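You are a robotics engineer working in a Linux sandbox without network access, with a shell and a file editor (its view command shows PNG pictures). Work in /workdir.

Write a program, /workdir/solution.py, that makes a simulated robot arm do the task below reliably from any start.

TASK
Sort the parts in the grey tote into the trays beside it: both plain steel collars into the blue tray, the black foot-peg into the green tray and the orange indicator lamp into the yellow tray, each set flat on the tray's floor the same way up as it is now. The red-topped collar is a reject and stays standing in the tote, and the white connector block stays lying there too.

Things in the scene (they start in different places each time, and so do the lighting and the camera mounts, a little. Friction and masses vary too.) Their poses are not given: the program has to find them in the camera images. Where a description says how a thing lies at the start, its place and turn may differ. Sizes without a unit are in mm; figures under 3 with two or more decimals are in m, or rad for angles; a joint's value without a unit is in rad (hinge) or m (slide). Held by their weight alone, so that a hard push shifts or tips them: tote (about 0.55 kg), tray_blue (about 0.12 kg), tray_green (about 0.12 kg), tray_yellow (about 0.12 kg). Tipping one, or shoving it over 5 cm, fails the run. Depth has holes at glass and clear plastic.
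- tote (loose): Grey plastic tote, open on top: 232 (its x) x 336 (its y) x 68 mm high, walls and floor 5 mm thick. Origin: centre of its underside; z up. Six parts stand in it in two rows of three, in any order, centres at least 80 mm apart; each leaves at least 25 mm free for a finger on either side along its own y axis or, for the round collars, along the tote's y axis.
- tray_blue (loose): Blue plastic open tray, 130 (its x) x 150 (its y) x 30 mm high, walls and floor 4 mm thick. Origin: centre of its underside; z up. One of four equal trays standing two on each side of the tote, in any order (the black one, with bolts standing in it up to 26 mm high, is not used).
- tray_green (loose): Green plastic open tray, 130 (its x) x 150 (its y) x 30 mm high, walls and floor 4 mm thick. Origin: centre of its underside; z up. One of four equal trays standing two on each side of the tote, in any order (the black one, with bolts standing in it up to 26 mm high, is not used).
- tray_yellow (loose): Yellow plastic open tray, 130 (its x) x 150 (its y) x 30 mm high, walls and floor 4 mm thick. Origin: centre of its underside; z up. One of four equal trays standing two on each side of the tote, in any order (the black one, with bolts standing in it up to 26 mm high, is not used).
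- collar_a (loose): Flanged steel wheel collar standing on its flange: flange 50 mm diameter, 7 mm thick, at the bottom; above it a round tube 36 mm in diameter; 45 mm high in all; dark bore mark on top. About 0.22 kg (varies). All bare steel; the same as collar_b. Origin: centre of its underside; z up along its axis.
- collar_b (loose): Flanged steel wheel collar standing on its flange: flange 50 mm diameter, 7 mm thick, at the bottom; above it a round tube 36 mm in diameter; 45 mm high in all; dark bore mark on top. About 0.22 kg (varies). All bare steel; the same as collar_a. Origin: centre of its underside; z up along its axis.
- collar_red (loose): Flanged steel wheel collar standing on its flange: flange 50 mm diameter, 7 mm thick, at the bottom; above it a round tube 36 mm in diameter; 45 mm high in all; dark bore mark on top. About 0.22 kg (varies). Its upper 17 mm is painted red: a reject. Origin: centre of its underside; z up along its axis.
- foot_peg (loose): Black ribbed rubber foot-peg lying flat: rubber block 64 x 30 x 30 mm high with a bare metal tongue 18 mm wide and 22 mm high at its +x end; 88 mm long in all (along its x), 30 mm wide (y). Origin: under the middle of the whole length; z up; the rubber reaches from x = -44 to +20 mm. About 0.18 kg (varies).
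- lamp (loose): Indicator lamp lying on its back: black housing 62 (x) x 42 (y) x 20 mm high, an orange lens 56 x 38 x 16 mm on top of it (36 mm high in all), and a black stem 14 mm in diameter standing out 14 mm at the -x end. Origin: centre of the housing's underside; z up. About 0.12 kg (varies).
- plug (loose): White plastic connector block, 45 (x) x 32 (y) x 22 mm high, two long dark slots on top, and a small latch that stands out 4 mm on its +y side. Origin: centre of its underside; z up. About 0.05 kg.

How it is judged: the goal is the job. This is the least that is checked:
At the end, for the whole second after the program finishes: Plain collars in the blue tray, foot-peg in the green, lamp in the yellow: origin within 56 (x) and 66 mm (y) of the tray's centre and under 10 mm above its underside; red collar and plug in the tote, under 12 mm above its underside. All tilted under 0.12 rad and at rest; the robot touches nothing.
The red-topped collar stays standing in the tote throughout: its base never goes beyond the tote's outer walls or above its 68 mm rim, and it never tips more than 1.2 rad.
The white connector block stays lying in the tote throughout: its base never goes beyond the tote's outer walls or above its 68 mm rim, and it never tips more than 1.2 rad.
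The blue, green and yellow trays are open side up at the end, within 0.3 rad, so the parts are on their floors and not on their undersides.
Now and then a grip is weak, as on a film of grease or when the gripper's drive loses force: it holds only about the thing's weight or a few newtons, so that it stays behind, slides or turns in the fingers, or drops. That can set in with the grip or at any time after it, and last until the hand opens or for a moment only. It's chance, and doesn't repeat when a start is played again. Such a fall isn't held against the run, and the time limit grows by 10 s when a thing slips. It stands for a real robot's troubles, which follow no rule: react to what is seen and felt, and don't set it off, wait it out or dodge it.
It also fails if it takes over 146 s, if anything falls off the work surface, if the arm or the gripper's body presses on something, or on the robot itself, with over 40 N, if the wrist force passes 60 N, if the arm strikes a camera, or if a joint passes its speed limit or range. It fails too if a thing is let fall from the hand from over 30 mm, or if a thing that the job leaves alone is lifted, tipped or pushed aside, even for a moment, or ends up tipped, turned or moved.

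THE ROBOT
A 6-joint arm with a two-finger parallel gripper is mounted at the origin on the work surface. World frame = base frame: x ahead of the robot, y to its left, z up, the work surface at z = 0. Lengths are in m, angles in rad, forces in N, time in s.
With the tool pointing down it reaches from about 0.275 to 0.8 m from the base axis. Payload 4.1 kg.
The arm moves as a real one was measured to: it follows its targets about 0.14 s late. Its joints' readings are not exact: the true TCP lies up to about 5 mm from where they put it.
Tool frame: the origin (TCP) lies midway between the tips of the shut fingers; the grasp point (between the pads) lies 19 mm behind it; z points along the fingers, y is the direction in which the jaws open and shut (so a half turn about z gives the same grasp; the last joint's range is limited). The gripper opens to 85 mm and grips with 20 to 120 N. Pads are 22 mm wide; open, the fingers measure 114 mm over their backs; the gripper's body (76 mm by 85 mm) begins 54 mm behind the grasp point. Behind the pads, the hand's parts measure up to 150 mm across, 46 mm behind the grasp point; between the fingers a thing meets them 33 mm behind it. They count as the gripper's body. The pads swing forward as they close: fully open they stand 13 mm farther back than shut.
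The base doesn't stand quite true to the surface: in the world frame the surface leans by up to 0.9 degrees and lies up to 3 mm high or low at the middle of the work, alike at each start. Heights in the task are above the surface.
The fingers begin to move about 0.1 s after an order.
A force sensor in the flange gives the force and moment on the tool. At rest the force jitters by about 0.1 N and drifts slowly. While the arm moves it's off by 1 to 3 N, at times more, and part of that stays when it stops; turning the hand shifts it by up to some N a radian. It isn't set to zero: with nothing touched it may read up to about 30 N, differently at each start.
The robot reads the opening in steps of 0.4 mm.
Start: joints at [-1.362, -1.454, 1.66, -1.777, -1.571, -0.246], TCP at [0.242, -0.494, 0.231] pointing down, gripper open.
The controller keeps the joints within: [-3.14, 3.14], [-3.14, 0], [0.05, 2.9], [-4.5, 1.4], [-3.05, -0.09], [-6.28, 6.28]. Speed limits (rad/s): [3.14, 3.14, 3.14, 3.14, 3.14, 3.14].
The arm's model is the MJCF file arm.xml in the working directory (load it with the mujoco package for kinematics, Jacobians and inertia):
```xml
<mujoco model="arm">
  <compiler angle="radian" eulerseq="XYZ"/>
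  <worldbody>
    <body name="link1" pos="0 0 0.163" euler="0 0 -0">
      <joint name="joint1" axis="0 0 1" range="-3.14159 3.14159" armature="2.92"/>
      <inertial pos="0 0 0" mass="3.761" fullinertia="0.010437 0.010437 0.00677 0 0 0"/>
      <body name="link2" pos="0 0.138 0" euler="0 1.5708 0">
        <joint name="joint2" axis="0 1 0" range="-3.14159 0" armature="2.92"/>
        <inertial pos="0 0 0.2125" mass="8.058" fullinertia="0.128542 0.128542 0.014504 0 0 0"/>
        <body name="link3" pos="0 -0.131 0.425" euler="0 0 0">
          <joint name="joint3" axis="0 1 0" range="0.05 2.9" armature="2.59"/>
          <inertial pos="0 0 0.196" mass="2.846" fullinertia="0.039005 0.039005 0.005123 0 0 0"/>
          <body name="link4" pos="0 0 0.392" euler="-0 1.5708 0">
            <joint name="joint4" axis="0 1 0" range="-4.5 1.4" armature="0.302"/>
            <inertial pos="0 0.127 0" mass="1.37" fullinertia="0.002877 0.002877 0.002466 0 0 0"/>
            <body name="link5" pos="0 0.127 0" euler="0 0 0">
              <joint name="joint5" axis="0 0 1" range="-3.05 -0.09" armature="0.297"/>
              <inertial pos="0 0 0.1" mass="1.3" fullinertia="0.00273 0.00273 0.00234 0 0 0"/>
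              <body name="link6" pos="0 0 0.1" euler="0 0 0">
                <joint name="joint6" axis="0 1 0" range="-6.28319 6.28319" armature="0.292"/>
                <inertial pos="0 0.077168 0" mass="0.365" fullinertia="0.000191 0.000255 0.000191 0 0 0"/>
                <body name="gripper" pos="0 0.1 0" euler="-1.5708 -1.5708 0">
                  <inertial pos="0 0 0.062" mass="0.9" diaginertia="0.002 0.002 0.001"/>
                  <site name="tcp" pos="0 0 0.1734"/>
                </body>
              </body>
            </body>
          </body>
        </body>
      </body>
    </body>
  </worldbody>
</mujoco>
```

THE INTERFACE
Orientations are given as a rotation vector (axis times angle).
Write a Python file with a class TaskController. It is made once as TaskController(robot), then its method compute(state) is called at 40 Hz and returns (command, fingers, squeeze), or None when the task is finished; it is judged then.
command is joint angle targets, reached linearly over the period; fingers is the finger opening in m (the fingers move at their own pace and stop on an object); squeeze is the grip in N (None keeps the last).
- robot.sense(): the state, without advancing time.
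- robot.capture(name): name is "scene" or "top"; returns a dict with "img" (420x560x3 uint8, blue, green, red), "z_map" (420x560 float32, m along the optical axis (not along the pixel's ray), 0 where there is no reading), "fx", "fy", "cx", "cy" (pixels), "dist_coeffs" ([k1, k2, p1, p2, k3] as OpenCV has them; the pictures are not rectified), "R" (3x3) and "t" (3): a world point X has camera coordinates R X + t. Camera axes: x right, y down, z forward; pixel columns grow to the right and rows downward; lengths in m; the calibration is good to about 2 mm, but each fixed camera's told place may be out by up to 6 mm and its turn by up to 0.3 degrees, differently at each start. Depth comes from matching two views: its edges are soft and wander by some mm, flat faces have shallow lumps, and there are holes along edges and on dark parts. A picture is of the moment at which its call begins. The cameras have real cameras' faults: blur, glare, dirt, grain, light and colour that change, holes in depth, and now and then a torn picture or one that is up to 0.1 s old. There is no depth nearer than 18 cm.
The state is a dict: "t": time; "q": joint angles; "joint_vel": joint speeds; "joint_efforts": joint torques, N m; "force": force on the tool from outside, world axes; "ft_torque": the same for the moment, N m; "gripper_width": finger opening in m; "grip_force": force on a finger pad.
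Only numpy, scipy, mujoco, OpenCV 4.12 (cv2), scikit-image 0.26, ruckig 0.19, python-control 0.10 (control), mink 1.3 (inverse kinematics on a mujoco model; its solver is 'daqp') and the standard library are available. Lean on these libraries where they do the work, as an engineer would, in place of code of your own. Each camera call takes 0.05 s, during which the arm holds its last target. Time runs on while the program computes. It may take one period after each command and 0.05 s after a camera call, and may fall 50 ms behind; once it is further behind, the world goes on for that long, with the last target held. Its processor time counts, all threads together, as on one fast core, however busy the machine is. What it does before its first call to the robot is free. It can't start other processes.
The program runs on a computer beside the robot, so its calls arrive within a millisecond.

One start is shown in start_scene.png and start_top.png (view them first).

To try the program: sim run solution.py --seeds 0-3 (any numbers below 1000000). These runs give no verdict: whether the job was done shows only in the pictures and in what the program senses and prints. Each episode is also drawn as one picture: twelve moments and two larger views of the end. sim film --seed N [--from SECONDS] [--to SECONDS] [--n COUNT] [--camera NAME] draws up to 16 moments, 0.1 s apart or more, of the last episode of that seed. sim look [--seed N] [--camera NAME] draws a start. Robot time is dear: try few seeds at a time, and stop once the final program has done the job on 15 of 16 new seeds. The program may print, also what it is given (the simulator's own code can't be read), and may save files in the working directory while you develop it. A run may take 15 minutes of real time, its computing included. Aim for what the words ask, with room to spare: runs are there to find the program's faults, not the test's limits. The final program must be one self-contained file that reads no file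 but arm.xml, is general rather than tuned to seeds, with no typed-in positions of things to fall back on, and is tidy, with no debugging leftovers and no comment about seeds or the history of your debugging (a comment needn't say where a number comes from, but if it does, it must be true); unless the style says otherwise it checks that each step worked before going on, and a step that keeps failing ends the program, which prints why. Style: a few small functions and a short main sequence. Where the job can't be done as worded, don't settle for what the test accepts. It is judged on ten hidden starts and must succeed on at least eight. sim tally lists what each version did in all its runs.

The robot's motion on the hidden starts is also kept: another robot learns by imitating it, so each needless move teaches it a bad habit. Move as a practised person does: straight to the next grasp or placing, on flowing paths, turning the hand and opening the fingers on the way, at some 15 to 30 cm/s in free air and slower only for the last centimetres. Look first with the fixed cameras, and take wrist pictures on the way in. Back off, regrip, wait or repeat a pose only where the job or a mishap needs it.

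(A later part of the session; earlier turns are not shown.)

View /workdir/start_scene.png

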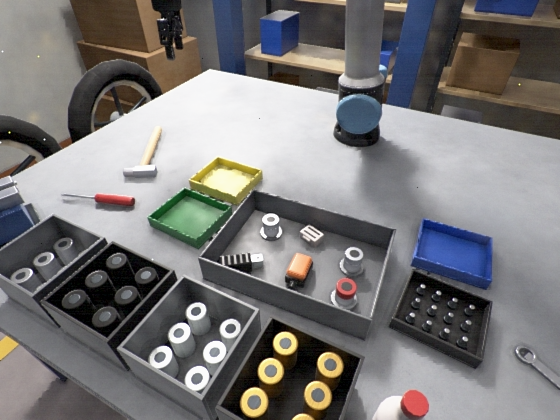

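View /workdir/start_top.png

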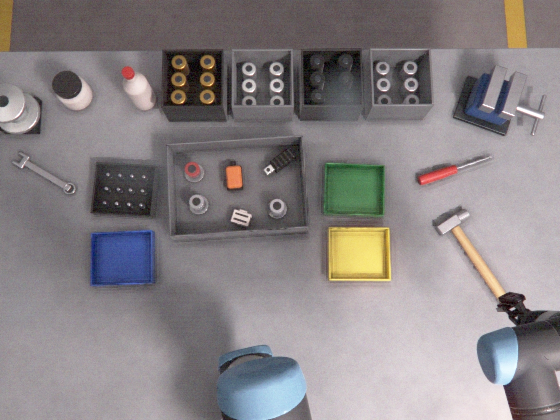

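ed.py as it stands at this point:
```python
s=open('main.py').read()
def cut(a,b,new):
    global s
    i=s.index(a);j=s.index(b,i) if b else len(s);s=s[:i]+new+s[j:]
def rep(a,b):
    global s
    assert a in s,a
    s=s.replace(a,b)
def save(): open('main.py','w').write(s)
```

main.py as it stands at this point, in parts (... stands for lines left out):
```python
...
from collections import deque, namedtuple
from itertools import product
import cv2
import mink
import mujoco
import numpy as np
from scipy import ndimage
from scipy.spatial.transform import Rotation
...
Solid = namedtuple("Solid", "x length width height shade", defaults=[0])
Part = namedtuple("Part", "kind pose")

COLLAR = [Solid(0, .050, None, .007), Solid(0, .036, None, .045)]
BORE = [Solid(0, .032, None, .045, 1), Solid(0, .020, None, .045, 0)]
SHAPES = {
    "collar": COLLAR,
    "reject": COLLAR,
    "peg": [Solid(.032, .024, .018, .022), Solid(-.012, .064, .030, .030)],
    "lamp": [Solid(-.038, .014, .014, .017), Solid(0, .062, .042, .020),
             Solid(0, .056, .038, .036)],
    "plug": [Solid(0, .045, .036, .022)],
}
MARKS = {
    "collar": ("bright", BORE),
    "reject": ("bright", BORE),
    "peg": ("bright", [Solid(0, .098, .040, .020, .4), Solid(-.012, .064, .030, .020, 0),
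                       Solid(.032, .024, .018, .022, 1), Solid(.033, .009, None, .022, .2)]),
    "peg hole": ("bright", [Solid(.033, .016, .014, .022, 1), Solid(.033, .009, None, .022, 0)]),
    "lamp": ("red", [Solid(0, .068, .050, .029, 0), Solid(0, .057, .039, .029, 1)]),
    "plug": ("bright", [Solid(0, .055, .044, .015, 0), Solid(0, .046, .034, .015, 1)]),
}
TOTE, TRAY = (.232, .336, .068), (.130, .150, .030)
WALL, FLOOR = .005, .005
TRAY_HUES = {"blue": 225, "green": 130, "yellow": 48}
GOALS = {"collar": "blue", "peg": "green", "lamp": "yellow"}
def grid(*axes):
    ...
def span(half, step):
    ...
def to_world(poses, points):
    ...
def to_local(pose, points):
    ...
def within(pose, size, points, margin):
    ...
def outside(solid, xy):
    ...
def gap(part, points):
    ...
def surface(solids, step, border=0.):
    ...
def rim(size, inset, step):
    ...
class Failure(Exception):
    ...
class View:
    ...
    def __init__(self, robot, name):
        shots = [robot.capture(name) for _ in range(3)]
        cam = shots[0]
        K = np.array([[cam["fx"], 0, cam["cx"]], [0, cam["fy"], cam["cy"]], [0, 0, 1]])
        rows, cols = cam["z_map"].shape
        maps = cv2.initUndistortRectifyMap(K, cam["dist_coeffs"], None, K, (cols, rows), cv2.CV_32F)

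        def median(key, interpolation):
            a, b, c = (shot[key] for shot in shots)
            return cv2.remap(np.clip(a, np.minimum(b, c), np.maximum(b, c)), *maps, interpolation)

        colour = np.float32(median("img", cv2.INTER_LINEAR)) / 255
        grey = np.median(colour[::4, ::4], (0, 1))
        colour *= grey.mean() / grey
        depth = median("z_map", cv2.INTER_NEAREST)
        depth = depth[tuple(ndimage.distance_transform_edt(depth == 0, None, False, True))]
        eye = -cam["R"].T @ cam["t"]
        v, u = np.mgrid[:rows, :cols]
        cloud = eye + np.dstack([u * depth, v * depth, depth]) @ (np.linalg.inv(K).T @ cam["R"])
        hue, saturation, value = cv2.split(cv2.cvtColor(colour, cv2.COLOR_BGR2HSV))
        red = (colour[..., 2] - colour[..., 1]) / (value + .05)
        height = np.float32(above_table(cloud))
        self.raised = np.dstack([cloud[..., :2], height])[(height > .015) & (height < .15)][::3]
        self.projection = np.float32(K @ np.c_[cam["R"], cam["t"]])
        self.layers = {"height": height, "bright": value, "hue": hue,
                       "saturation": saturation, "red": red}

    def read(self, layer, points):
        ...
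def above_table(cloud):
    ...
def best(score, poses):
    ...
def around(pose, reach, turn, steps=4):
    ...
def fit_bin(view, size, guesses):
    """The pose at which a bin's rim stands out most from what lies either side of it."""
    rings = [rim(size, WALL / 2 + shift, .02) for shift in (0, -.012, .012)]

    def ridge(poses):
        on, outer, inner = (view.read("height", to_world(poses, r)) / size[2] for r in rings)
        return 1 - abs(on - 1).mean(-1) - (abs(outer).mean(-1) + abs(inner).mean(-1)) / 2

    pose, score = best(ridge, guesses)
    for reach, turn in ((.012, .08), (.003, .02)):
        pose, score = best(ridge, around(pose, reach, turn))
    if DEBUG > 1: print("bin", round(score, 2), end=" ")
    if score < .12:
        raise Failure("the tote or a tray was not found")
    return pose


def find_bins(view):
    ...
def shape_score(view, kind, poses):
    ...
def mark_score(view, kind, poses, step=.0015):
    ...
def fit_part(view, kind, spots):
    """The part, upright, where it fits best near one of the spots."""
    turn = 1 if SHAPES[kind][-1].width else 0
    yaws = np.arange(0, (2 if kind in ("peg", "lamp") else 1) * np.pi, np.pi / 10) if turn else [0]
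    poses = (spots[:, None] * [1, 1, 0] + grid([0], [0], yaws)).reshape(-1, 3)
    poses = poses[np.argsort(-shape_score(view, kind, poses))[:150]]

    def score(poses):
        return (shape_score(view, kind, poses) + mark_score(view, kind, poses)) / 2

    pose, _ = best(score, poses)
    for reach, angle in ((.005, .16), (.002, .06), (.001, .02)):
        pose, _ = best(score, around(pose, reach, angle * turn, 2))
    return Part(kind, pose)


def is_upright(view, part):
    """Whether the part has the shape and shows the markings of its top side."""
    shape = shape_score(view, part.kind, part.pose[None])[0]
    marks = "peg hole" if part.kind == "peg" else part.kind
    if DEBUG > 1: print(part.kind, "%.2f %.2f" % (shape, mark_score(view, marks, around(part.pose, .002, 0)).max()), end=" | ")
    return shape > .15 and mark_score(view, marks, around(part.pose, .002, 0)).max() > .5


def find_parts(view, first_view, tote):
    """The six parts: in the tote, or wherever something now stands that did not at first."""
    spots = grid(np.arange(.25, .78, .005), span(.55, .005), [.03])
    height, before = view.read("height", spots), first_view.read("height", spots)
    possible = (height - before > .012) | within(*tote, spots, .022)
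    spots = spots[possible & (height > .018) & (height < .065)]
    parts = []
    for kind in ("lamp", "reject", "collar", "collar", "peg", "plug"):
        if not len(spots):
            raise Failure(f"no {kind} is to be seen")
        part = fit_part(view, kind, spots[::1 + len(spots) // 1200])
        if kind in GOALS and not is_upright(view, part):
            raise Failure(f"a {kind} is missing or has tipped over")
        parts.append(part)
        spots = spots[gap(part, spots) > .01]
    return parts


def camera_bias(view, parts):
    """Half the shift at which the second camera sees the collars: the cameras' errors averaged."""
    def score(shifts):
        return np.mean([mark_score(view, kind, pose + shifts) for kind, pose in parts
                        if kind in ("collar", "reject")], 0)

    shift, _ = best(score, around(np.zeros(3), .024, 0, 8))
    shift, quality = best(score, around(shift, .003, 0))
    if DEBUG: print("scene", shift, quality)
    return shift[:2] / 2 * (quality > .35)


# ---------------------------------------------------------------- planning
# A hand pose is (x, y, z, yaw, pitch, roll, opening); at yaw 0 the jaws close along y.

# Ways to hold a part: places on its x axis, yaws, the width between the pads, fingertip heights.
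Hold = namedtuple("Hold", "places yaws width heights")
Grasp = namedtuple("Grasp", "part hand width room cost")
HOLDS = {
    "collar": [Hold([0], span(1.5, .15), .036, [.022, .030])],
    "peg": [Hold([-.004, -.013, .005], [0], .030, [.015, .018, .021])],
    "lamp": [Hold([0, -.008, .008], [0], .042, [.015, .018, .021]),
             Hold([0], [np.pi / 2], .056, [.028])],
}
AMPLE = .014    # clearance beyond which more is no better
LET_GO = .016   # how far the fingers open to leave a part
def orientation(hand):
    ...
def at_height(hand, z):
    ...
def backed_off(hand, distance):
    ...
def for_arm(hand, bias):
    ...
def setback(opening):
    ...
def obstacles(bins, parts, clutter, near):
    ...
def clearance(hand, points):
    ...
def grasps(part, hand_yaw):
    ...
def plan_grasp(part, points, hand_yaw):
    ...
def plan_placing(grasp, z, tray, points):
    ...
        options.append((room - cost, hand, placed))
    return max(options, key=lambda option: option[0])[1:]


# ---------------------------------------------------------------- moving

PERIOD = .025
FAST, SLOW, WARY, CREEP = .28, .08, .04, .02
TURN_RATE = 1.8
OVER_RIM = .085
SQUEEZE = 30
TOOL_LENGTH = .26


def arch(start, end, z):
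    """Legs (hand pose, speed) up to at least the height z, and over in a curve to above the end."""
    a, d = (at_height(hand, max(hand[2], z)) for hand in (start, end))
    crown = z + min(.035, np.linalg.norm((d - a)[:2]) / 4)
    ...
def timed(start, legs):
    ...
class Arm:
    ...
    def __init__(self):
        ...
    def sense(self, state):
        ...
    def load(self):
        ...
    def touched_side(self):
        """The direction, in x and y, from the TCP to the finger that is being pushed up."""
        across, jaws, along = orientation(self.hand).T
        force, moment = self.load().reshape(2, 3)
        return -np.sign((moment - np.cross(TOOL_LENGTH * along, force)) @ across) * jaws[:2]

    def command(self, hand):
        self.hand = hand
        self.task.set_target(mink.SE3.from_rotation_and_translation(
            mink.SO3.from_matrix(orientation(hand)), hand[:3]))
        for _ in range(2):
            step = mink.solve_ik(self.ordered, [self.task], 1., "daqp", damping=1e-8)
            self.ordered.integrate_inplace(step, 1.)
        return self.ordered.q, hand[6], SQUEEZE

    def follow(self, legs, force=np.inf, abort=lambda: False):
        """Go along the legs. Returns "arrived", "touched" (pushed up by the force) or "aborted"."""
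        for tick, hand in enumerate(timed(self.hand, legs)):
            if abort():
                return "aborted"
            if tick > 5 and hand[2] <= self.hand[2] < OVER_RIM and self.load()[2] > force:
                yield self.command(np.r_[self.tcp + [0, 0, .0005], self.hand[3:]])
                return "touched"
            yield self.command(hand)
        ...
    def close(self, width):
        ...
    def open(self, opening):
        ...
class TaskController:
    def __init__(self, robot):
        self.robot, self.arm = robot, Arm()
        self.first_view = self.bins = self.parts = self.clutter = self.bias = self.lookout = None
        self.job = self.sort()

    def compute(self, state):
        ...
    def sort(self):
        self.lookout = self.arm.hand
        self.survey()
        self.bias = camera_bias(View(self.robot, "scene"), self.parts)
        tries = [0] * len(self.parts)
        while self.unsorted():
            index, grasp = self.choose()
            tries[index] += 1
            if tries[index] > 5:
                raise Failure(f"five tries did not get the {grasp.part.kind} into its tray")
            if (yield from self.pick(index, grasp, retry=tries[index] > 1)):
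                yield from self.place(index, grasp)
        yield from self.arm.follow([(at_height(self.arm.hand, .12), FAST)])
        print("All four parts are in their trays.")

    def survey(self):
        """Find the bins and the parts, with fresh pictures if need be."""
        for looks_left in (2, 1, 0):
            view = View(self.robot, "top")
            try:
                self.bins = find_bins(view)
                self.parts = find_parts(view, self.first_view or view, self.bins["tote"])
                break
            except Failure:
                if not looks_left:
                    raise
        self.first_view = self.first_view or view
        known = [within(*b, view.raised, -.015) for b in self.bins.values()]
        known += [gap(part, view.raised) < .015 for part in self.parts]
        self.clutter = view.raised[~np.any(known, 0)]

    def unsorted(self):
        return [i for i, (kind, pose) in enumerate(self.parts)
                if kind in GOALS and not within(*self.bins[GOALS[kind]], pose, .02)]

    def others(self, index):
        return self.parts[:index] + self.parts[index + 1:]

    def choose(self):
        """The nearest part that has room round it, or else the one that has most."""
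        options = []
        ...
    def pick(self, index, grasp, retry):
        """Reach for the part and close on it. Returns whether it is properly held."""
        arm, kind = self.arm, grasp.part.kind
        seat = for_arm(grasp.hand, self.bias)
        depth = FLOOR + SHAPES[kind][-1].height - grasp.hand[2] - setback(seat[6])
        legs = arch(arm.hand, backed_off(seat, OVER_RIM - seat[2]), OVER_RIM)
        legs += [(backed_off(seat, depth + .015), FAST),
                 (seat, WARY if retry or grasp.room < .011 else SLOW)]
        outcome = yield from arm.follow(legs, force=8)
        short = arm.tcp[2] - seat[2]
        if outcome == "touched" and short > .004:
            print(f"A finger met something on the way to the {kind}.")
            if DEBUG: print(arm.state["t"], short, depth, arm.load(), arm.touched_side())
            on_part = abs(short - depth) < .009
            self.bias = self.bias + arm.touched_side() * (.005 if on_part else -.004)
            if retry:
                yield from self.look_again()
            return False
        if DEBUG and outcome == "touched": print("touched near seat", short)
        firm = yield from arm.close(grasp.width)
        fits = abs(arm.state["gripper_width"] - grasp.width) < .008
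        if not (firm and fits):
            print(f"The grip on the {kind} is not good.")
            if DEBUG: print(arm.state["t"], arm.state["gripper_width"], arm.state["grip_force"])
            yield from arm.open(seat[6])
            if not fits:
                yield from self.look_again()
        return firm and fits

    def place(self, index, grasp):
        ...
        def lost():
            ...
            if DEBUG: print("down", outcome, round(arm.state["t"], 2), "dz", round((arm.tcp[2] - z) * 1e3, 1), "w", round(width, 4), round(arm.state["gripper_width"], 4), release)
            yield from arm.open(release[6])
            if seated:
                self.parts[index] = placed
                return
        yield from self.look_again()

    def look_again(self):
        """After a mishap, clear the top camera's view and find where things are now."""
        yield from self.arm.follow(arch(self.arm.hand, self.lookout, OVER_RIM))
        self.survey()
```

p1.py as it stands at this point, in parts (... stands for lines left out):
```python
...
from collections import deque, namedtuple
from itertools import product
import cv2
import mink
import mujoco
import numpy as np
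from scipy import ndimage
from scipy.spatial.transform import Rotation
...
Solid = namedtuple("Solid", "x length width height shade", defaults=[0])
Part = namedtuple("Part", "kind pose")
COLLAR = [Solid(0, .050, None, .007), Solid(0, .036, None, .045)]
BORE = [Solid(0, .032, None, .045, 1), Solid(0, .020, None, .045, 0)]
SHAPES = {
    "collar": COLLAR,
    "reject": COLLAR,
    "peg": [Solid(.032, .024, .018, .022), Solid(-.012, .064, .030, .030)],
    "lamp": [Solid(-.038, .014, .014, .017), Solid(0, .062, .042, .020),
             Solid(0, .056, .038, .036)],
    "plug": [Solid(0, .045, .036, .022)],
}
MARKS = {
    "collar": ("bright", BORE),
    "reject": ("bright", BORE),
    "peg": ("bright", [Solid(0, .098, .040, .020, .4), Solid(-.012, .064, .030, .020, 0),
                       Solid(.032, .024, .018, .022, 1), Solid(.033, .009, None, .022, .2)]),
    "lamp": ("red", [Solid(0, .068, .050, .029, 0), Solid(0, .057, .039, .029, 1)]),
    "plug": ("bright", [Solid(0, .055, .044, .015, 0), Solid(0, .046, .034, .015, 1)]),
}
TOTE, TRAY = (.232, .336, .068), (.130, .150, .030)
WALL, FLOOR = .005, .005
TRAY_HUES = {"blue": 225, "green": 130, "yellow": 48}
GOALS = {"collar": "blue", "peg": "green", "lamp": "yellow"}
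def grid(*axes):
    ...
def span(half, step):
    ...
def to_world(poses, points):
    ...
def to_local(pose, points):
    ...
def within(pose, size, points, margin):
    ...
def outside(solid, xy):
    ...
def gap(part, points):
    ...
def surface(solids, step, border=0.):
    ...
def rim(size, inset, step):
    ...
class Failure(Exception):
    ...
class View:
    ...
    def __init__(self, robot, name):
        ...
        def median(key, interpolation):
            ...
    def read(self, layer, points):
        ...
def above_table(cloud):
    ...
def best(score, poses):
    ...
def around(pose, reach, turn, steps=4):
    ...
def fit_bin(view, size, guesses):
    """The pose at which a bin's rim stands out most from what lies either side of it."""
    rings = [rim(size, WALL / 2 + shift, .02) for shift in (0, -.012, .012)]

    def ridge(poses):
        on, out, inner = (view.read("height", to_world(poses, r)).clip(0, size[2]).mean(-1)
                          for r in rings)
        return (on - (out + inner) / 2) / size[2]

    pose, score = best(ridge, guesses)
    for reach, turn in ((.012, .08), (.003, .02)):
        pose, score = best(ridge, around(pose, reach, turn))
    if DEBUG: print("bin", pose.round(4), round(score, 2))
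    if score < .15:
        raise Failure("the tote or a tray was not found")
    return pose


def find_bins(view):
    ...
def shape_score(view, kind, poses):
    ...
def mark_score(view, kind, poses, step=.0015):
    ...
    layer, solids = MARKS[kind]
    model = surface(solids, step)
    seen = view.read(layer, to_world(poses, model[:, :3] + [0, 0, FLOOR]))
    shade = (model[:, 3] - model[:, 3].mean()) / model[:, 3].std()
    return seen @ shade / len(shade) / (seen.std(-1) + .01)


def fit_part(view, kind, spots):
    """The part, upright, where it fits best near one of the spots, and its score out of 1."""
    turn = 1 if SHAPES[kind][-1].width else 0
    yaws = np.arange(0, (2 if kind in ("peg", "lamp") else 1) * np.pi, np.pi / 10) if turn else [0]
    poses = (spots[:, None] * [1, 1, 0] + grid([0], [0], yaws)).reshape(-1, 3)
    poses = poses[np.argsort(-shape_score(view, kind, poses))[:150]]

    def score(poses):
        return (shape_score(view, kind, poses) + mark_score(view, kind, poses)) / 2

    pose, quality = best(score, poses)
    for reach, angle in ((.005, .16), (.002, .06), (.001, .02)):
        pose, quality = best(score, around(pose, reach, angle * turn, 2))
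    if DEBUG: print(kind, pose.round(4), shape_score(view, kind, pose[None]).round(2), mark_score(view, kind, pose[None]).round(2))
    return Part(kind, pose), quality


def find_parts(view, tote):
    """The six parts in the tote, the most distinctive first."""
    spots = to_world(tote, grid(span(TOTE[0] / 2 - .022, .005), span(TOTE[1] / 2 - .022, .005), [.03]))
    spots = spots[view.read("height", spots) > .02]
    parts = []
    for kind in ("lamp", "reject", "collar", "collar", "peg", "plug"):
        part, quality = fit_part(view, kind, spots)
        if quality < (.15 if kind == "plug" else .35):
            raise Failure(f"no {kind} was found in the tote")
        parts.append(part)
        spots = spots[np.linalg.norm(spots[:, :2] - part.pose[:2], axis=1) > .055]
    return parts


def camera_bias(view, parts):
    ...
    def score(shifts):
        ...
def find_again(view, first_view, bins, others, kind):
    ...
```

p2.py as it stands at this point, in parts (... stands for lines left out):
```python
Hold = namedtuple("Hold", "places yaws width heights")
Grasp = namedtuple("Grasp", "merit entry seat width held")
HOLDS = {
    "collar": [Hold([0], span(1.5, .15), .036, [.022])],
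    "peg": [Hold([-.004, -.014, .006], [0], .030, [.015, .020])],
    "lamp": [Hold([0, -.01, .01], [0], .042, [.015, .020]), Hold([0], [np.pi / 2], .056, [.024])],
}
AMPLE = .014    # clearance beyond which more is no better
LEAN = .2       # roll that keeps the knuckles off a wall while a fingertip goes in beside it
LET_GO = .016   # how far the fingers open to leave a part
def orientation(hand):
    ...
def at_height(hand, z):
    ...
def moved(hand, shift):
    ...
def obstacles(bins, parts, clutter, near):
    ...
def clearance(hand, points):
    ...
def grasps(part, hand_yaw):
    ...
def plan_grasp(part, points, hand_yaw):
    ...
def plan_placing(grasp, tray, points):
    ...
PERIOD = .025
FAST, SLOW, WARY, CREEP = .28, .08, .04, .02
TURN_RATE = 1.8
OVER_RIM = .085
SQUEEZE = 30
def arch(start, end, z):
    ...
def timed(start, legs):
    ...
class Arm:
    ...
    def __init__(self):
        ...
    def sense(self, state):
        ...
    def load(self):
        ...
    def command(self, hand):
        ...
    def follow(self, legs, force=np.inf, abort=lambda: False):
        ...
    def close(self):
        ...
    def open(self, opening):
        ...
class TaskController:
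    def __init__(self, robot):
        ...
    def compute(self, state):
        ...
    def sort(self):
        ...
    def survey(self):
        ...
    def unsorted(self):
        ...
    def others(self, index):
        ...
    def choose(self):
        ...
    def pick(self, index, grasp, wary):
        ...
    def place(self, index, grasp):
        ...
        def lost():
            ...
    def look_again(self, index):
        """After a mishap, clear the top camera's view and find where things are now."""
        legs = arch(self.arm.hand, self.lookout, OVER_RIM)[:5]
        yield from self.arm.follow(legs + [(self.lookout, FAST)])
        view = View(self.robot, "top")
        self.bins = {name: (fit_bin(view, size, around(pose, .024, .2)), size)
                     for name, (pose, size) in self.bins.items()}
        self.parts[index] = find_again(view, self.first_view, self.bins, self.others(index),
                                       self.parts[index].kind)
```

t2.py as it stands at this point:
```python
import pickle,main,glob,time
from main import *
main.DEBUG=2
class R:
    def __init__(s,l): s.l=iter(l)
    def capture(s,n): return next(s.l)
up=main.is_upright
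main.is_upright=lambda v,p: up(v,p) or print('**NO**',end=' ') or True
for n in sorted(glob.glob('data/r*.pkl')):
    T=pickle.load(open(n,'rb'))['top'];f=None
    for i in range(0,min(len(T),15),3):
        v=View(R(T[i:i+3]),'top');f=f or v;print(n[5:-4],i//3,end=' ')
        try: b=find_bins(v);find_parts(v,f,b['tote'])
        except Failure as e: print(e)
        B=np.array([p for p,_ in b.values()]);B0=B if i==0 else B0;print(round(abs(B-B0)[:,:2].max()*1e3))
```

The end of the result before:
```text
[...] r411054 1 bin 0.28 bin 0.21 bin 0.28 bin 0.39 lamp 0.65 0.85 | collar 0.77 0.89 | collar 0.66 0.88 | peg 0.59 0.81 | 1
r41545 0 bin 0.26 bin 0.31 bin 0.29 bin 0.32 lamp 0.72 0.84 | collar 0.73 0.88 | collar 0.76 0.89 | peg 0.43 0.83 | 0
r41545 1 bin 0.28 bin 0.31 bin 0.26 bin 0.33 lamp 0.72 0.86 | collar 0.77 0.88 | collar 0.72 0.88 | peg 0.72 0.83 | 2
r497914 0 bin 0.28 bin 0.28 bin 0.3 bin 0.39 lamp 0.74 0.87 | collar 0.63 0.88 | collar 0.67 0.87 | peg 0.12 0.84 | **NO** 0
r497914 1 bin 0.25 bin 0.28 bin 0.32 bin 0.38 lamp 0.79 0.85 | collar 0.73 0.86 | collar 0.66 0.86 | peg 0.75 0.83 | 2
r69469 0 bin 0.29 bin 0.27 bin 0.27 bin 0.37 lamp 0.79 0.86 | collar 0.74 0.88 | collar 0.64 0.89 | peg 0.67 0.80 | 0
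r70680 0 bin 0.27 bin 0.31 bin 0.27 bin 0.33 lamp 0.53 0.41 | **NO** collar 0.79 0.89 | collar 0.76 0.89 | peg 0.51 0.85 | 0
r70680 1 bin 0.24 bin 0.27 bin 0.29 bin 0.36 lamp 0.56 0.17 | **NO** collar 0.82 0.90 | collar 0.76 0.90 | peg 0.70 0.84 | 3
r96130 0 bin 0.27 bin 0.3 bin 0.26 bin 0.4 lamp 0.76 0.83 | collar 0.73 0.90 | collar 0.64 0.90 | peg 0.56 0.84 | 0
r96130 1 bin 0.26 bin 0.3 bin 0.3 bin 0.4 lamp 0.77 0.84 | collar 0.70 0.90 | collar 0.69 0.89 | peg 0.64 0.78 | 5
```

```bash
cd /workdir; python3 - <<'E'
import ed
from ed import *
rep('''        red = (colour[..., 2] - colour[..., 1]) / (value + .05)
''','''        blue, green, red = cv2.split(colour / (value[..., None] + .05))
''')
rep('"red": red}','"red": red - green,\n                       "warm": red - (green + blue) / 2}')
rep('("bright", ','(["bright"], ')
rep('("red", [Solid(0, .068, .050, .029, 0), Solid','(["red", "warm"], [Solid(0, .068, .050, .029, 0), Solid')
cut('    misfit = ','def fit_part','''    error = (view.read("height", points) - FLOOR - height).clip(-.025, .025)
    misfit = (error ** 2).mean(-1) / (height ** 2).mean()
    warm = (view.read("warm", points[:, height == height.max()]).mean(-1) / .25).clip(0, 1)
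    return 1 - 2 * misfit - .5 * abs(warm - (kind in ("lamp", "reject")))


def mark_score(view, kind, poses):
    """The correlation of the picture with the part's markings, in the layer that shows them best."""
    layers, solids = MARKS[kind]
    model = surface(solids, .0015)
    points = to_world(poses, model[:, :3] + [0, 0, FLOOR])
    seen = np.array([view.read(layer, points) for layer in layers])
    shade = (model[:, 3] - model[:, 3].mean()) / model[:, 3].std()
    return (seen @ shade / len(shade) / (seen.std(-1) + .01)).max(0)


''')
rep('''pose, _ = best(score, around(pose, reach, angle * turn, 2))
''','''pose, quality = best(score, around(pose, reach, angle * turn, 2))
    if kind in GOALS and quality < .3:
        raise Failure(f"a {kind} is missing or has tipped over")
''')
cut('    """Whether the part has the shape','def find_parts','''    """Whether the part shows the markings of its top side."""
    marks = "peg hole" if part.kind == "peg" else part.kind
    if DEBUG > 1: print(part.kind, "%.2f %.2f" % (shape_score(view, part.kind, part.pose[None])[0], mark_score(view, marks, around(part.pose, .002, 0)).max()), end=" | ")
    return mark_score(view, marks, around(part.pose, .002, 0)).max() > .6


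''')
cut('        part = fit_part(view, kind, spots[::','    return parts','''        parts.append(fit_part(view, kind, spots[::1 + len(spots) // 1200]))
        spots = spots[gap(parts[-1], spots) > .01]
''')
rep('score < .12','score < .1')
rep('with fresh pictures if need be.','with fresh pictures if need be. Returns the view.')
rep('''~np.any(known, 0)]
''','''~np.any(known, 0)]
        return view
''')
rep('look_again()','look_again(kind)')
rep('def look_again(self)','def look_again(self, kind)')
rep('After a mishap, clear','After a mishap with a part, clear')
rep('''OVER_RIM))
        self.survey()
''','''OVER_RIM))
        undisturbed = np.array([part.pose[:2] for part in self.parts if part.kind != kind])
        view = self.survey()
        for part in self.parts:
            moved = np.linalg.norm(undisturbed - part.pose[:2], axis=1).min() > .012
            if moved and part.kind in GOALS and not is_upright(view, part):
                raise Failure(f"a {part.kind} has tipped over, and this program cannot right it")
''')
save()
t=open('t2.py').read()
t=t.replace("find_parts(v,f,b['tote'])","P=find_parts(v,f,b['tote']);[main.is_upright(v,p) for p in P[:5]]").replace("for n in sorted","ims=[]\nfor n in sorted").replace(",15),3",",6),3")
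t+='''        if i==0:
            im=cv2.resize(T[0]['img'],None,fx=3,fy=3,interpolation=cv2.INTER_CUBIC)
            def dr(p,c):
                q=p@v.projection[:,:3].T+v.projection[:,3];q=np.round((q[:,:2]/q[:,2:]+.5)*3-.5).astype(int);im[q[:,1],q[:,0]]=c;return q.mean(0).astype(int)
            for pose,size in b.values(): c=dr(to_world(pose,rim(size,.0025,.003)),(0,0,255))
            for k,p in P:
                m=surface(SHAPES[k],.003)[:,:3];dr(to_world(p,m[m[:,2]>.01]+[0,0,.005]),(0,255,0) if k in GOALS else (255,0,0))
            ims.append(im[c[1]-180:c[1]+180,c[0]-245:c[0]+245])
cv2.imwrite('pics/a.png',np.vstack([np.hstack(ims[i:i+4]) for i in range(0,16,4)]))
'''
open('t2.py','w').write(t)
E
python3 t2.py | sed 's/bin [0-9.]* //g'
```

View /workdir/pics/a.png

```text
r117202 0 lamp 0.81 0.88 | reject 0.69 0.88 | collar 0.72 0.87 | collar 0.68 0.87 | peg 0.62 0.83 | 0
r117202 1 lamp 0.83 0.88 | reject 0.76 0.88 | collar 0.73 0.87 | collar 0.73 0.87 | peg 0.66 0.01 | **NO** 2
r137339 0 lamp 0.69 0.83 | reject 0.77 0.87 | collar 0.69 0.87 | collar 0.62 0.87 | peg 0.53 0.83 | 0
r137339 1 a collar is missing or has tipped over
3
r174575 0 lamp 0.75 0.84 | reject 0.77 0.88 | collar 0.71 0.89 | collar 0.75 0.89 | peg 0.60 0.84 | 0
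r174575 1 lamp 0.86 0.83 | reject 0.75 0.88 | collar 0.78 0.87 | collar 0.68 0.87 | peg 0.52 0.84 | 1
r175946 0 lamp 0.78 0.86 | reject 0.76 0.88 | collar 0.74 0.88 | collar 0.66 0.87 | peg 0.65 0.83 | 0
r175946 1 lamp 0.76 0.86 | reject 0.65 0.87 | collar 0.74 0.87 | collar 0.19 0.49 | **NO** peg 0.66 0.83 | 2
r243834 0 lamp 0.75 0.86 | reject 0.78 0.87 | collar 0.70 0.87 | collar 0.71 0.88 | peg 0.68 0.84 | 0
r243834 1 lamp 0.72 0.83 | reject 0.75 0.87 | collar 0.73 0.89 | collar 0.71 0.89 | peg 0.71 0.81 | 2
r255393 0 lamp 0.55 0.85 | reject 0.73 0.89 | collar 0.72 0.89 | collar 0.73 0.89 | peg 0.70 0.84 | 0
r255393 1 lamp 0.75 0.79 | reject 0.70 0.88 | collar 0.74 0.89 | collar 0.71 0.89 | peg 0.68 0.85 | 3
r29551 0 lamp 0.67 0.84 | reject 0.76 0.87 | collar 0.77 0.89 | collar 0.74 0.89 | peg 0.49 0.84 | 0
r29551 1 lamp 0.50 0.67 | reject 0.73 0.88 | collar 0.76 0.87 | collar 0.72 0.87 | peg 0.72 0.82 | 2
r343993 0 lamp 0.70 0.87 | reject 0.75 0.85 | collar 0.72 0.88 | collar 0.72 0.87 | peg 0.67 0.83 | 0
r343993 1 lamp 0.69 0.83 | reject 0.78 0.85 | collar 0.68 0.88 | collar 0.62 0.88 | peg 0.54 0.85 | 2
r345535 0 lamp 0.74 0.86 | reject 0.76 0.87 | collar 0.75 0.87 | collar 0.75 0.87 | peg 0.66 0.82 | 0
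r345535 1 lamp 0.70 0.77 | reject 0.77 0.87 | collar 0.71 0.89 | collar 0.75 0.88 | peg 0.72 0.77 | 2
r347795 0 lamp 0.85 0.86 | reject 0.76 0.85 | collar 0.78 0.88 | collar 0.78 0.89 | peg 0.36 0.83 | 0
r347795 1 lamp 0.82 0.83 | reject 0.75 0.85 | collar 0.76 0.87 | collar 0.76 0.88 | peg 0.68 0.83 | 2
r411054 0 lamp 0.84 0.88 | reject 0.80 0.87 | collar 0.76 0.87 | collar 0.70 0.88 | peg 0.59 0.83 | 0
r411054 1 lamp 0.66 0.85 | reject 0.77 0.88 | collar 0.79 0.89 | collar 0.70 0.88 | peg 0.58 0.81 | 1
r41545 0 lamp 0.72 0.87 | reject 0.76 0.86 | collar 0.75 0.88 | collar 0.77 0.89 | peg 0.53 0.83 | 0
r41545 1 lamp 0.72 0.86 | reject 0.76 0.86 | collar 0.73 0.88 | collar 0.77 0.88 | peg 0.72 0.83 | 2
r497914 0 lamp 0.74 0.89 | reject 0.73 0.86 | collar 0.71 0.88 | collar 0.73 0.87 | peg 0.27 0.84 | 0
r497914 1 lamp 0.79 0.85 | reject 0.76 0.86 | collar 0.78 0.86 | collar 0.74 0.86 | peg 0.70 0.82 | 2
r69469 0 lamp 0.79 0.87 | reject 0.81 0.86 | collar 0.75 0.88 | collar 0.67 0.89 | peg 0.67 0.80 | 0
r70680 0 lamp 0.66 0.69 | reject 0.80 0.88 | collar 0.79 0.89 | collar 0.75 0.89 | peg 0.53 0.85 | 0
r70680 1 lamp 0.73 0.17 | **NO** reject 0.73 0.88 | collar 0.82 0.90 | collar 0.77 0.90 | peg 0.70 0.84 | 3
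r96130 0 lamp 0.76 0.85 | reject 0.77 0.87 | collar 0.77 0.90 | collar 0.71 0.90 | peg 0.58 0.85 | 0
r96130 1 lamp 0.77 0.84 | reject 0.74 0.87 | collar 0.71 0.90 | collar 0.71 0.89 | peg 0.64 0.78 | 5
```

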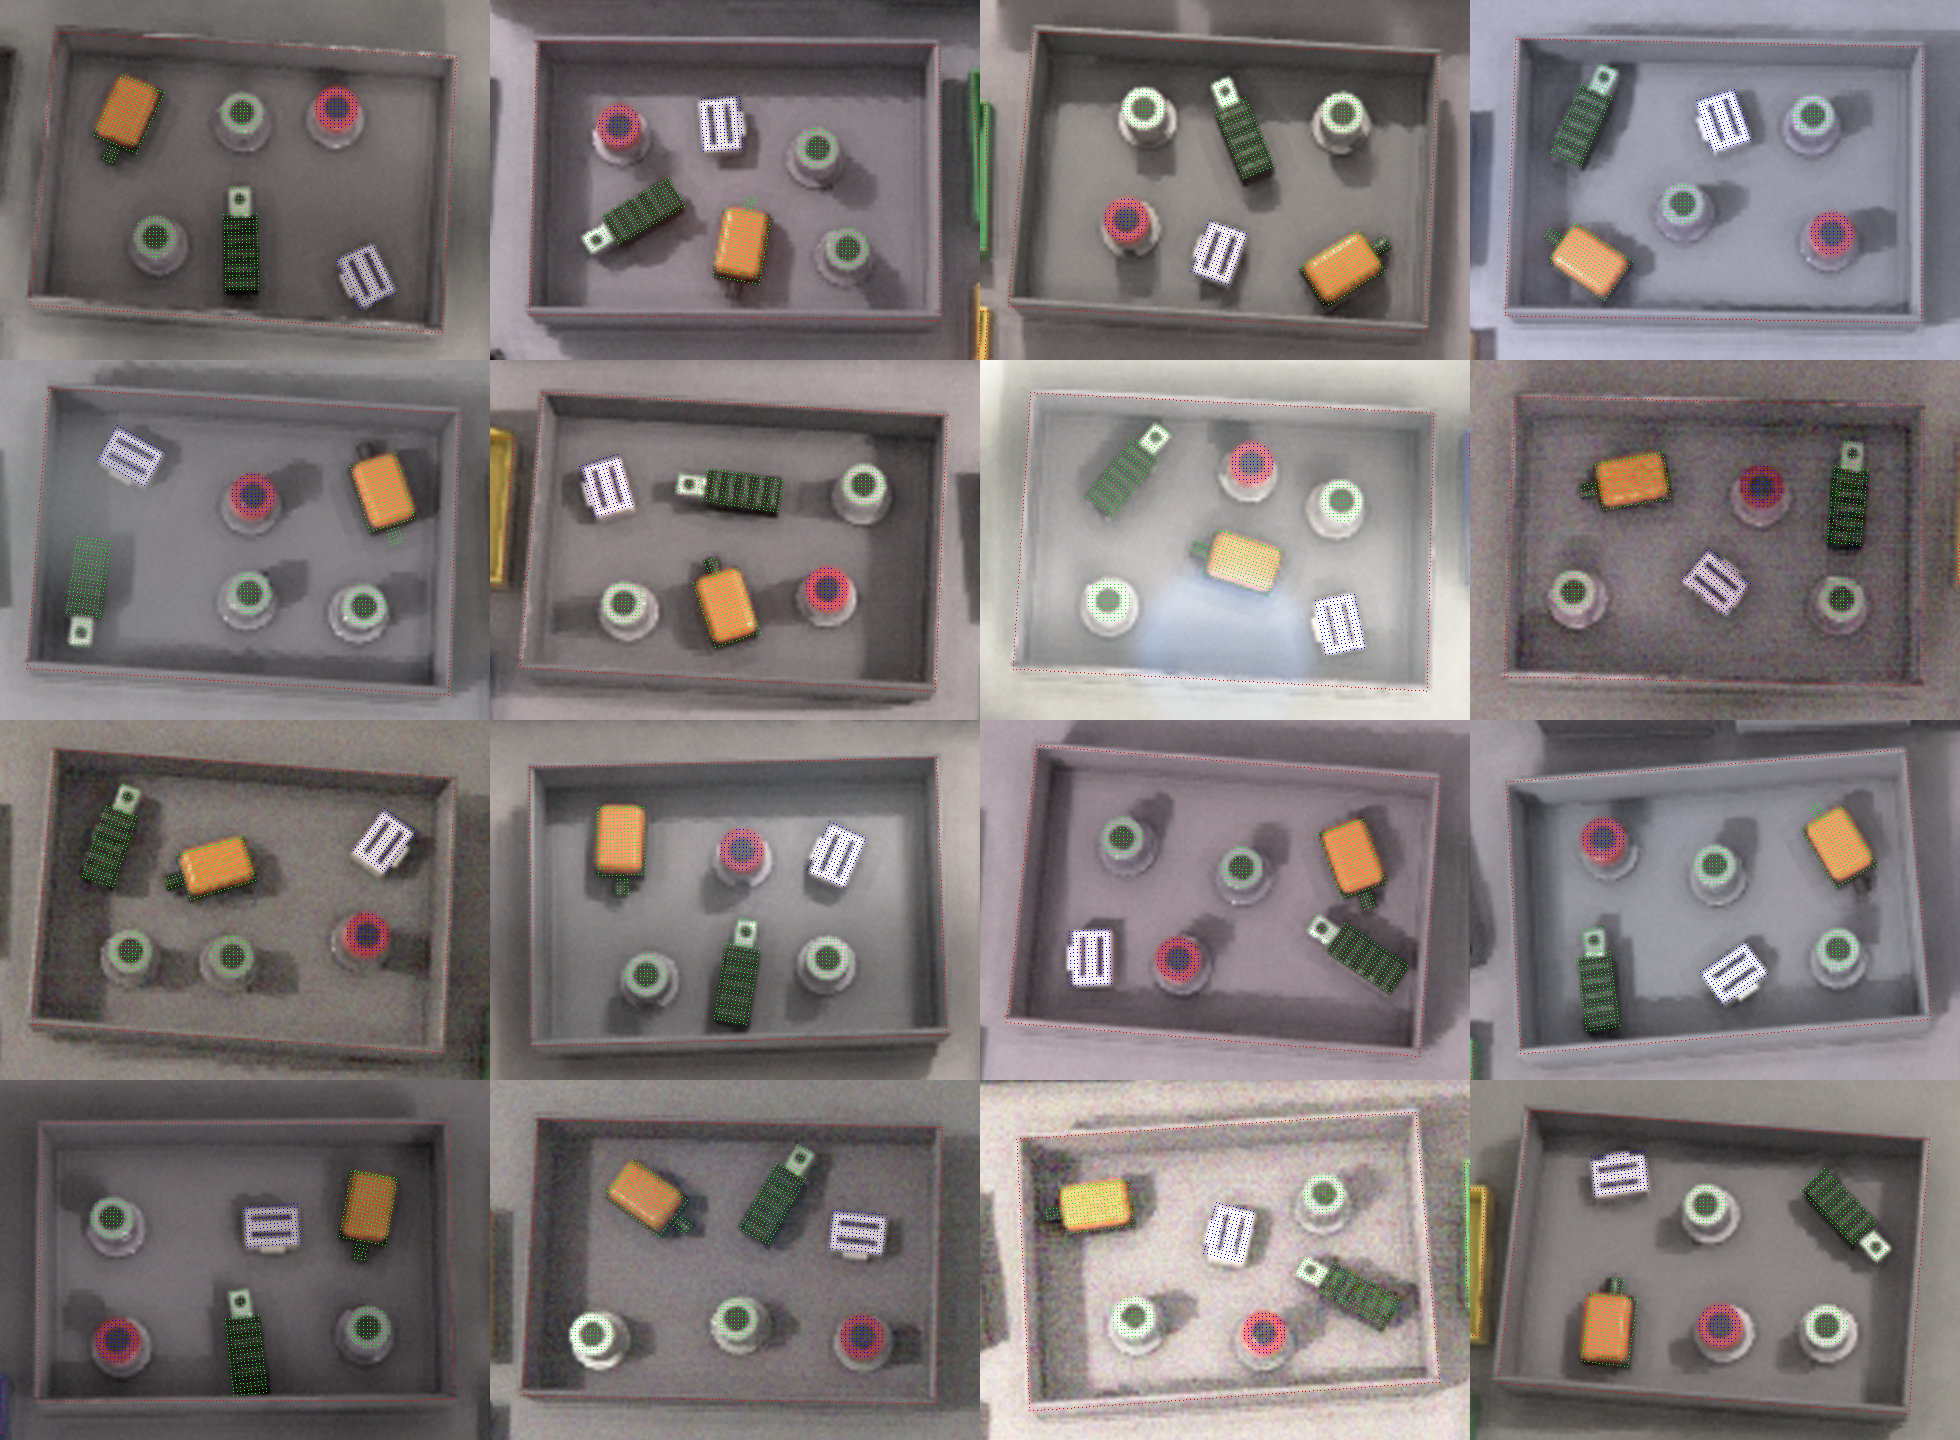

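```bash
cd /workdir; python3 - <<'E'
from ed import *
rep('''    "lamp": [Solid(-.038, .014, .014, .017), Solid(0, .062, .042, .020),
             Solid(0, .056, .038, .036)],''','''    # The lamp's stem is hard to see, so room is left for it at both ends.
    "lamp": [Solid(0, .090, .014, .017), Solid(0, .062, .042, .020), Solid(0, .056, .038, .036)],''')
rep('kind in ("peg", "lamp") else 1','kind == "peg" else 1')
rep('.030, [.015, .018, .021])','.030, [.015, .019, .023])')
rep('.042, [.015, .018, .021])','.042, [.015, .020, .027])')
rep('.056, [.028]','.056, [.029]')
cut('        firm = yield from arm.close','    def place','''        for _ in range(2):
            firm = yield from arm.close(grasp.width)
            fits = abs(arm.state["gripper_width"] - grasp.width) < .008
            if firm and fits:
                return True
            print(f"The grip on the {kind} is {'weak' if fits else 'not of its width'}.")
            yield from arm.open(seat[6])
            if not fits:
                break
            yield from arm.follow([(seat, CREEP)], force=8)
        yield from self.look_again(kind)
        return False

''')
rep('''                raise Failure(f"a {part.kind} has tipped over, and this program cannot right it")
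''','''                if not self.in_tray(part):
                    raise Failure(f"a {part.kind} has tipped over, and cannot be righted")
                self.doubtful = part.kind
''')
rep('''        print("All four''','''        if self.doubtful:
            raise Failure(f"a {self.doubtful} is in its tray but does not look the right way up")
        print("All four''')
cut('    def unsorted','    def others','''    def in_tray(self, part):
        return within(*self.bins[GOALS[part.kind]], part.pose, .02)

    def unsorted(self):
        return [i for i, part in enumerate(self.parts)
                if part.kind in GOALS and not self.in_tray(part)]

''')
rep('''        self.first_view = self.bins = self.parts = self.clutter = self.bias = self.lookout = None
''','''        self.first_view = self.bins = self.parts = self.clutter = None
        self.bias = self.lookout = self.doubtful = None
''')
rep('TOOL_LENGTH = .26','SENSOR_LEVER = .26  # to the TCP from the point about which moments are read, fitted to contacts')
rep('TOOL_LENGTH','SENSOR_LEVER')
rep('OVER_RIM = .085','OVER_RIM = .085     # height at which fingertips or a held part clear the tote')
rep('FAST, SLOW, WARY, CREEP = .28, .08, .04, .02','FAST, SLOW, WARY, CREEP = .28, .08, .04, .02  # m/s')
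save()
E
cat > fault.py <<'E'

Dev=TaskController
class TaskController(Dev):
    done=set();at=None
    def pick(s,i,g,retry):
        if g.part.kind=='peg' and 'b' not in s.done:
            s.done.add('b');s.bias=s.bias+orientation(g.hand)[:2,1]*(g.room+.004);print('INJECT bias')
        return (yield from super().pick(i,g,retry))
    def place(s,i,g):
        if g.part.kind=='collar' and len(s.done-{'b'})<2: s.done.add(len(s.done));s.at=s.arm.state['t']+(.22 if s.at else .05);print('INJECT drop')
        yield from super().place(i,g)
    def compute(s,st):
        c=super().compute(st)
        if c and s.at and 0<st['t']-s.at<.2: c=(c[0],.038,c[2])
        return c
E
cat main.py tail.py > dev.py; cat dev.py fault.py > droptest.py; sim run droptest.py --seeds 0 | cut -c1-150;  sim run droptest.py --seeds 13 | cut -c1-150; sim run dev.py --seeds 9 | cut -c1-150
```

```text
seed 0: ran (35.58 s, 0.7 s of it while the program computed)
  peaks (forces smoothed over 0.04 s; joint_speed as a share of its limit): {'wrist_N': 30.17, 'joint_speed': 0.31}
  printed:
    scene [-0.0128 -0.0052  0.    ] 0.7895680790351709
    GRASP 0.0 collar 14.0 [ 0.4795 -0.1715  0.024  -1.05    0.      0.      0.064 ]
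    INJECT drop
    The collar slipped out of the fingers.
    3.85 [ 0.4731 -0.1747  0.0761] [ 0.4731 -0.1741  0.0275 -1.05    0.      0.      0.    ]
    GRASP 4.25 collar 14.0 [ 0.4795 -0.1715  0.024  -1.05    0.      0.      0.064 ]
    INJECT drop
    The collar slipped out of the fingers.
    6.675 [ 0.4651 -0.1873  0.1156] [ 0.4731 -0.1741  0.0275 -1.05    0.      0.      0.    ]
    GRASP 8.3 collar 14.0 [ 0.468 -0.165  0.024 -0.45   0.     0.     0.064]
    down touched 14.11 dz -1.0 w 0.0348 0.0348 [ 0.3764 -0.3286  0.0302 -1.05    0.      0.      0.052 ]
    GRASP 14.26 collar 14.0 [ 0.491 -0.08   0.016 -0.75   0.     0.     0.064]
    down touched 19.56 dz -0.8 w 0.0352 0.0352 [ 0.3521 -0.3884  0.0222 -1.05    0.      0.      0.052 ]
    GRASP 19.71 lamp 6.8 [ 0.5789 -0.1921  0.0205 -1.2866  0.      0.1     0.0732]
    down touched 24.46 dz 1.9 w 0.0559 0.0559 [ 0.5377 -0.3578  0.0258 -1.2866  0.      0.      0.072 ]
    GRASP 24.61 peg 5.2 [ 0.4991  0.0543  0.0208 -0.08    0.      0.2     0.0454]
    INJECT bias
    A finger met something on the way to the peg.
    27.2083 0.006360332145479371 0.011834212555762523 [-13.5234   0.9147  34.5518   2.8256   3.0536   0.9827] [0.0783 0.9769]
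    GRASP 27.21 peg 5.2 [ 0.4991  0.0543  0.0208 -0.08    0.      0.2     0.0454]
    down touched 30.91 dz 0.6 w 0.0301 0.0297 [ 0.5436  0.2173  0.0231 -0.08    0.      0.      0.046 ]
    All four parts are in their trays.
    END lamp [-4.5  0.5] 0.0 1 [('yellow', array([-4.,  1.]))]
    END reject [ 1. -5.] 0.0 1 [('tote', array([ 41., -10.]))]
    END collar [-4. -2.] 0.3 1 [('blue', array([-16., -32.]))]
    END collar [-2.  -3.5] 0.6 1 [('blue', array([10., 26.]))]
    END peg [  0.5 -10. ] -0.05 1 [('green', array([  0., -10.]))]
    END plug [-1. -5.] 0.05 1 [('tote', array([71., 93.]))]
    bins moved [array([0. , 1.5]), array([1.5, 0.8]), array([2.2, 0.7]), array([ 0.8, -4.5])]
    data/r243834.pkl
seed 0 drawn, picture: /workdir/pics/film_29_0.png
1 run
seed 13: ran (38.71 s, 0.63 s of it while the program computed)
  peaks (forces smoothed over 0.04 s; joint_speed as a share of its limit): {'wrist_N': 19.0, 'joint_speed': 0.45}
  printed:
    scene [-0.0112 -0.0045  0.    ] 0.8494626936275907
    GRASP 0.0 collar 14.0 [ 0.498   0.1235  0.016  -0.6     0.      0.      0.064 ]
    INJECT drop
    The collar slipped out of the fingers.
    4.8167 [0.4925 0.1217 0.0677] [ 0.4924  0.1212  0.0192 -0.6     0.      0.      0.    ]
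    GRASP 5.22 collar 14.0 [ 0.498   0.1235  0.016  -0.6     0.      0.      0.064 ]
    INJECT drop
    The collar slipped out of the fingers.
    7.8167 [0.4862 0.1362 0.106 ] [ 0.4924  0.1212  0.0192 -0.6     0.      0.      0.    ]
    GRASP 10.64 peg 12.5 [ 0.5958  0.0961  0.0185 -0.5283  0.      0.      0.058 ]
    INJECT bias
    down touched 17.14 dz -0.2 w 0.0289 0.0289 [ 0.5358 -0.1702  0.0237 -0.5283  0.      0.      0.046 ]
    GRASP 17.29 collar 14.0 [ 0.5065  0.1485  0.016  -0.6     0.      0.      0.064 ]
    down touched 22.79 dz 4.2 w 0.0352 0.0348 [ 0.3813  0.3772  0.0222 -1.05    0.      0.      0.052 ]
    GRASP 22.94 lamp 11.9 [ 0.6051  0.2029  0.0176 -0.6583  0.      0.1     0.0812]
    down touched 27.64 dz 0.1 w 0.0555 0.0547 [ 0.5353  0.4069  0.0262 -0.6583  0.      0.      0.072 ]
    GRASP 27.79 collar 6.0 [ 0.487   0.241   0.0271 -0.9     0.      0.      0.049 ]
    A finger met something on the way to the collar.
    29.5167 0.017233007346526556 0.020000000894069666 [-1.6571 -0.3577 15.3297  0.2639  0.2314  0.0431] [0.7833 0.6216]
    GRASP 29.52 collar 6.0 [ 0.487   0.241   0.0271 -0.9     0.      0.      0.049 ]
    down touched 33.67 dz -2.5 w 0.0348 0.0348 [ 0.3562  0.4368  0.0294 -1.05    0.      0.      0.052 ]
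    All four parts are in their trays.
    END lamp [-5.5 -6. ] -0.02 1 [('yellow', array([-5., -6.]))]
    END reject [0.5 0. ] 0.0 1 [('tote', array([ -58., -104.]))]
    END collar [-3.  -5.5] 0.45 1 [('blue', array([  9., -35.]))]
    END collar [-2.   2.5] 0.15 1 [('blue', array([-14.,  33.]))]
    END peg [ -6.5 -12.5] 0.0 1 [('green', array([ -6., -13.]))]
    END plug [-0.5 -0.5] 0.02 1 [('tote', array([ 33., -98.]))]
    bins moved [array([1.5, 0.7]), array([ 2.2, -0.8]), array([-0.8,  2.3]), array([0. , 0.8])]
    data/r69469.pkl
seed 13 drawn, picture: /workdir/pics/film_30_13.png
1 run
seed 9: ran (27.77 s, 0.38 s of it while the program computed)
  peaks (forces smoothed over 0.04 s; joint_speed as a share of its limit): {'wrist_N': 16.9, 'joint_speed': 0.67}
  printed:
    scene [-0.009   0.0015  0.    ] 0.8520031371559503
    GRASP 0.0 peg 14.0 [ 0.5765 -0.0757  0.0105 -2.0991  0.      0.      0.058 ]
    down touched 5.9 dz 1.6 w 0.0293 0.0293 [ 0.6178 -0.2517  0.0157 -2.0991  0.      0.      0.046 ]
    GRASP 6.05 collar 14.0 [ 0.6515 -0.064   0.016  -2.9916  0.      0.      0.064 ]
    down touched 10.9 dz -0.8 w 0.0352 0.0352 [ 0.4312 -0.2315  0.0222 -1.6416  0.      0.      0.052 ]
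    GRASP 11.05 collar 14.0 [ 0.551   0.096   0.016  -2.3916  0.      0.      0.064 ]
    down touched 16.88 dz -0.3 w 0.0352 0.0352 [ 0.4038 -0.29    0.0222 -1.6416  0.      0.      0.052 ]
    GRASP 17.02 lamp 8.0 [ 0.6509  0.129   0.0205 -3.0416  0.     -0.1     0.0732]
    down touched 23.0 dz -0.1 w 0.0555 0.0555 [ 0.4194  0.3185  0.0258 -3.0416  0.      0.      0.072 ]
    All four parts are in their trays.
    END lamp [ 0.5 -1. ] -0.02 0 [('yellow', array([ 1., -1.]))]
    END reject [0.  0.5] 0.0 1 [('tote', array([-60., -27.]))]
    END collar [ 3. -6.] -0.75 1 [('blue', array([ -9., -36.]))]
    END collar [ 4. -5.] -1.35 1 [('blue', array([16., 25.]))]
    END peg [ 2.5 -3. ] -0.01 1 [('green', array([ 3., -3.]))]
    END plug [-0.5 -0.5] 0.08 0 [('tote', array([32., -4.]))]
    bins moved [array([ 0.7, -0.7]), array([ 0.8, -1.5]), array([ 0.7, -1.5]), array([ 0. , -2.2])]
    data/r70680.pkl
seed 9 drawn, picture: /workdir/pics/film_31_9.png
1 run
```

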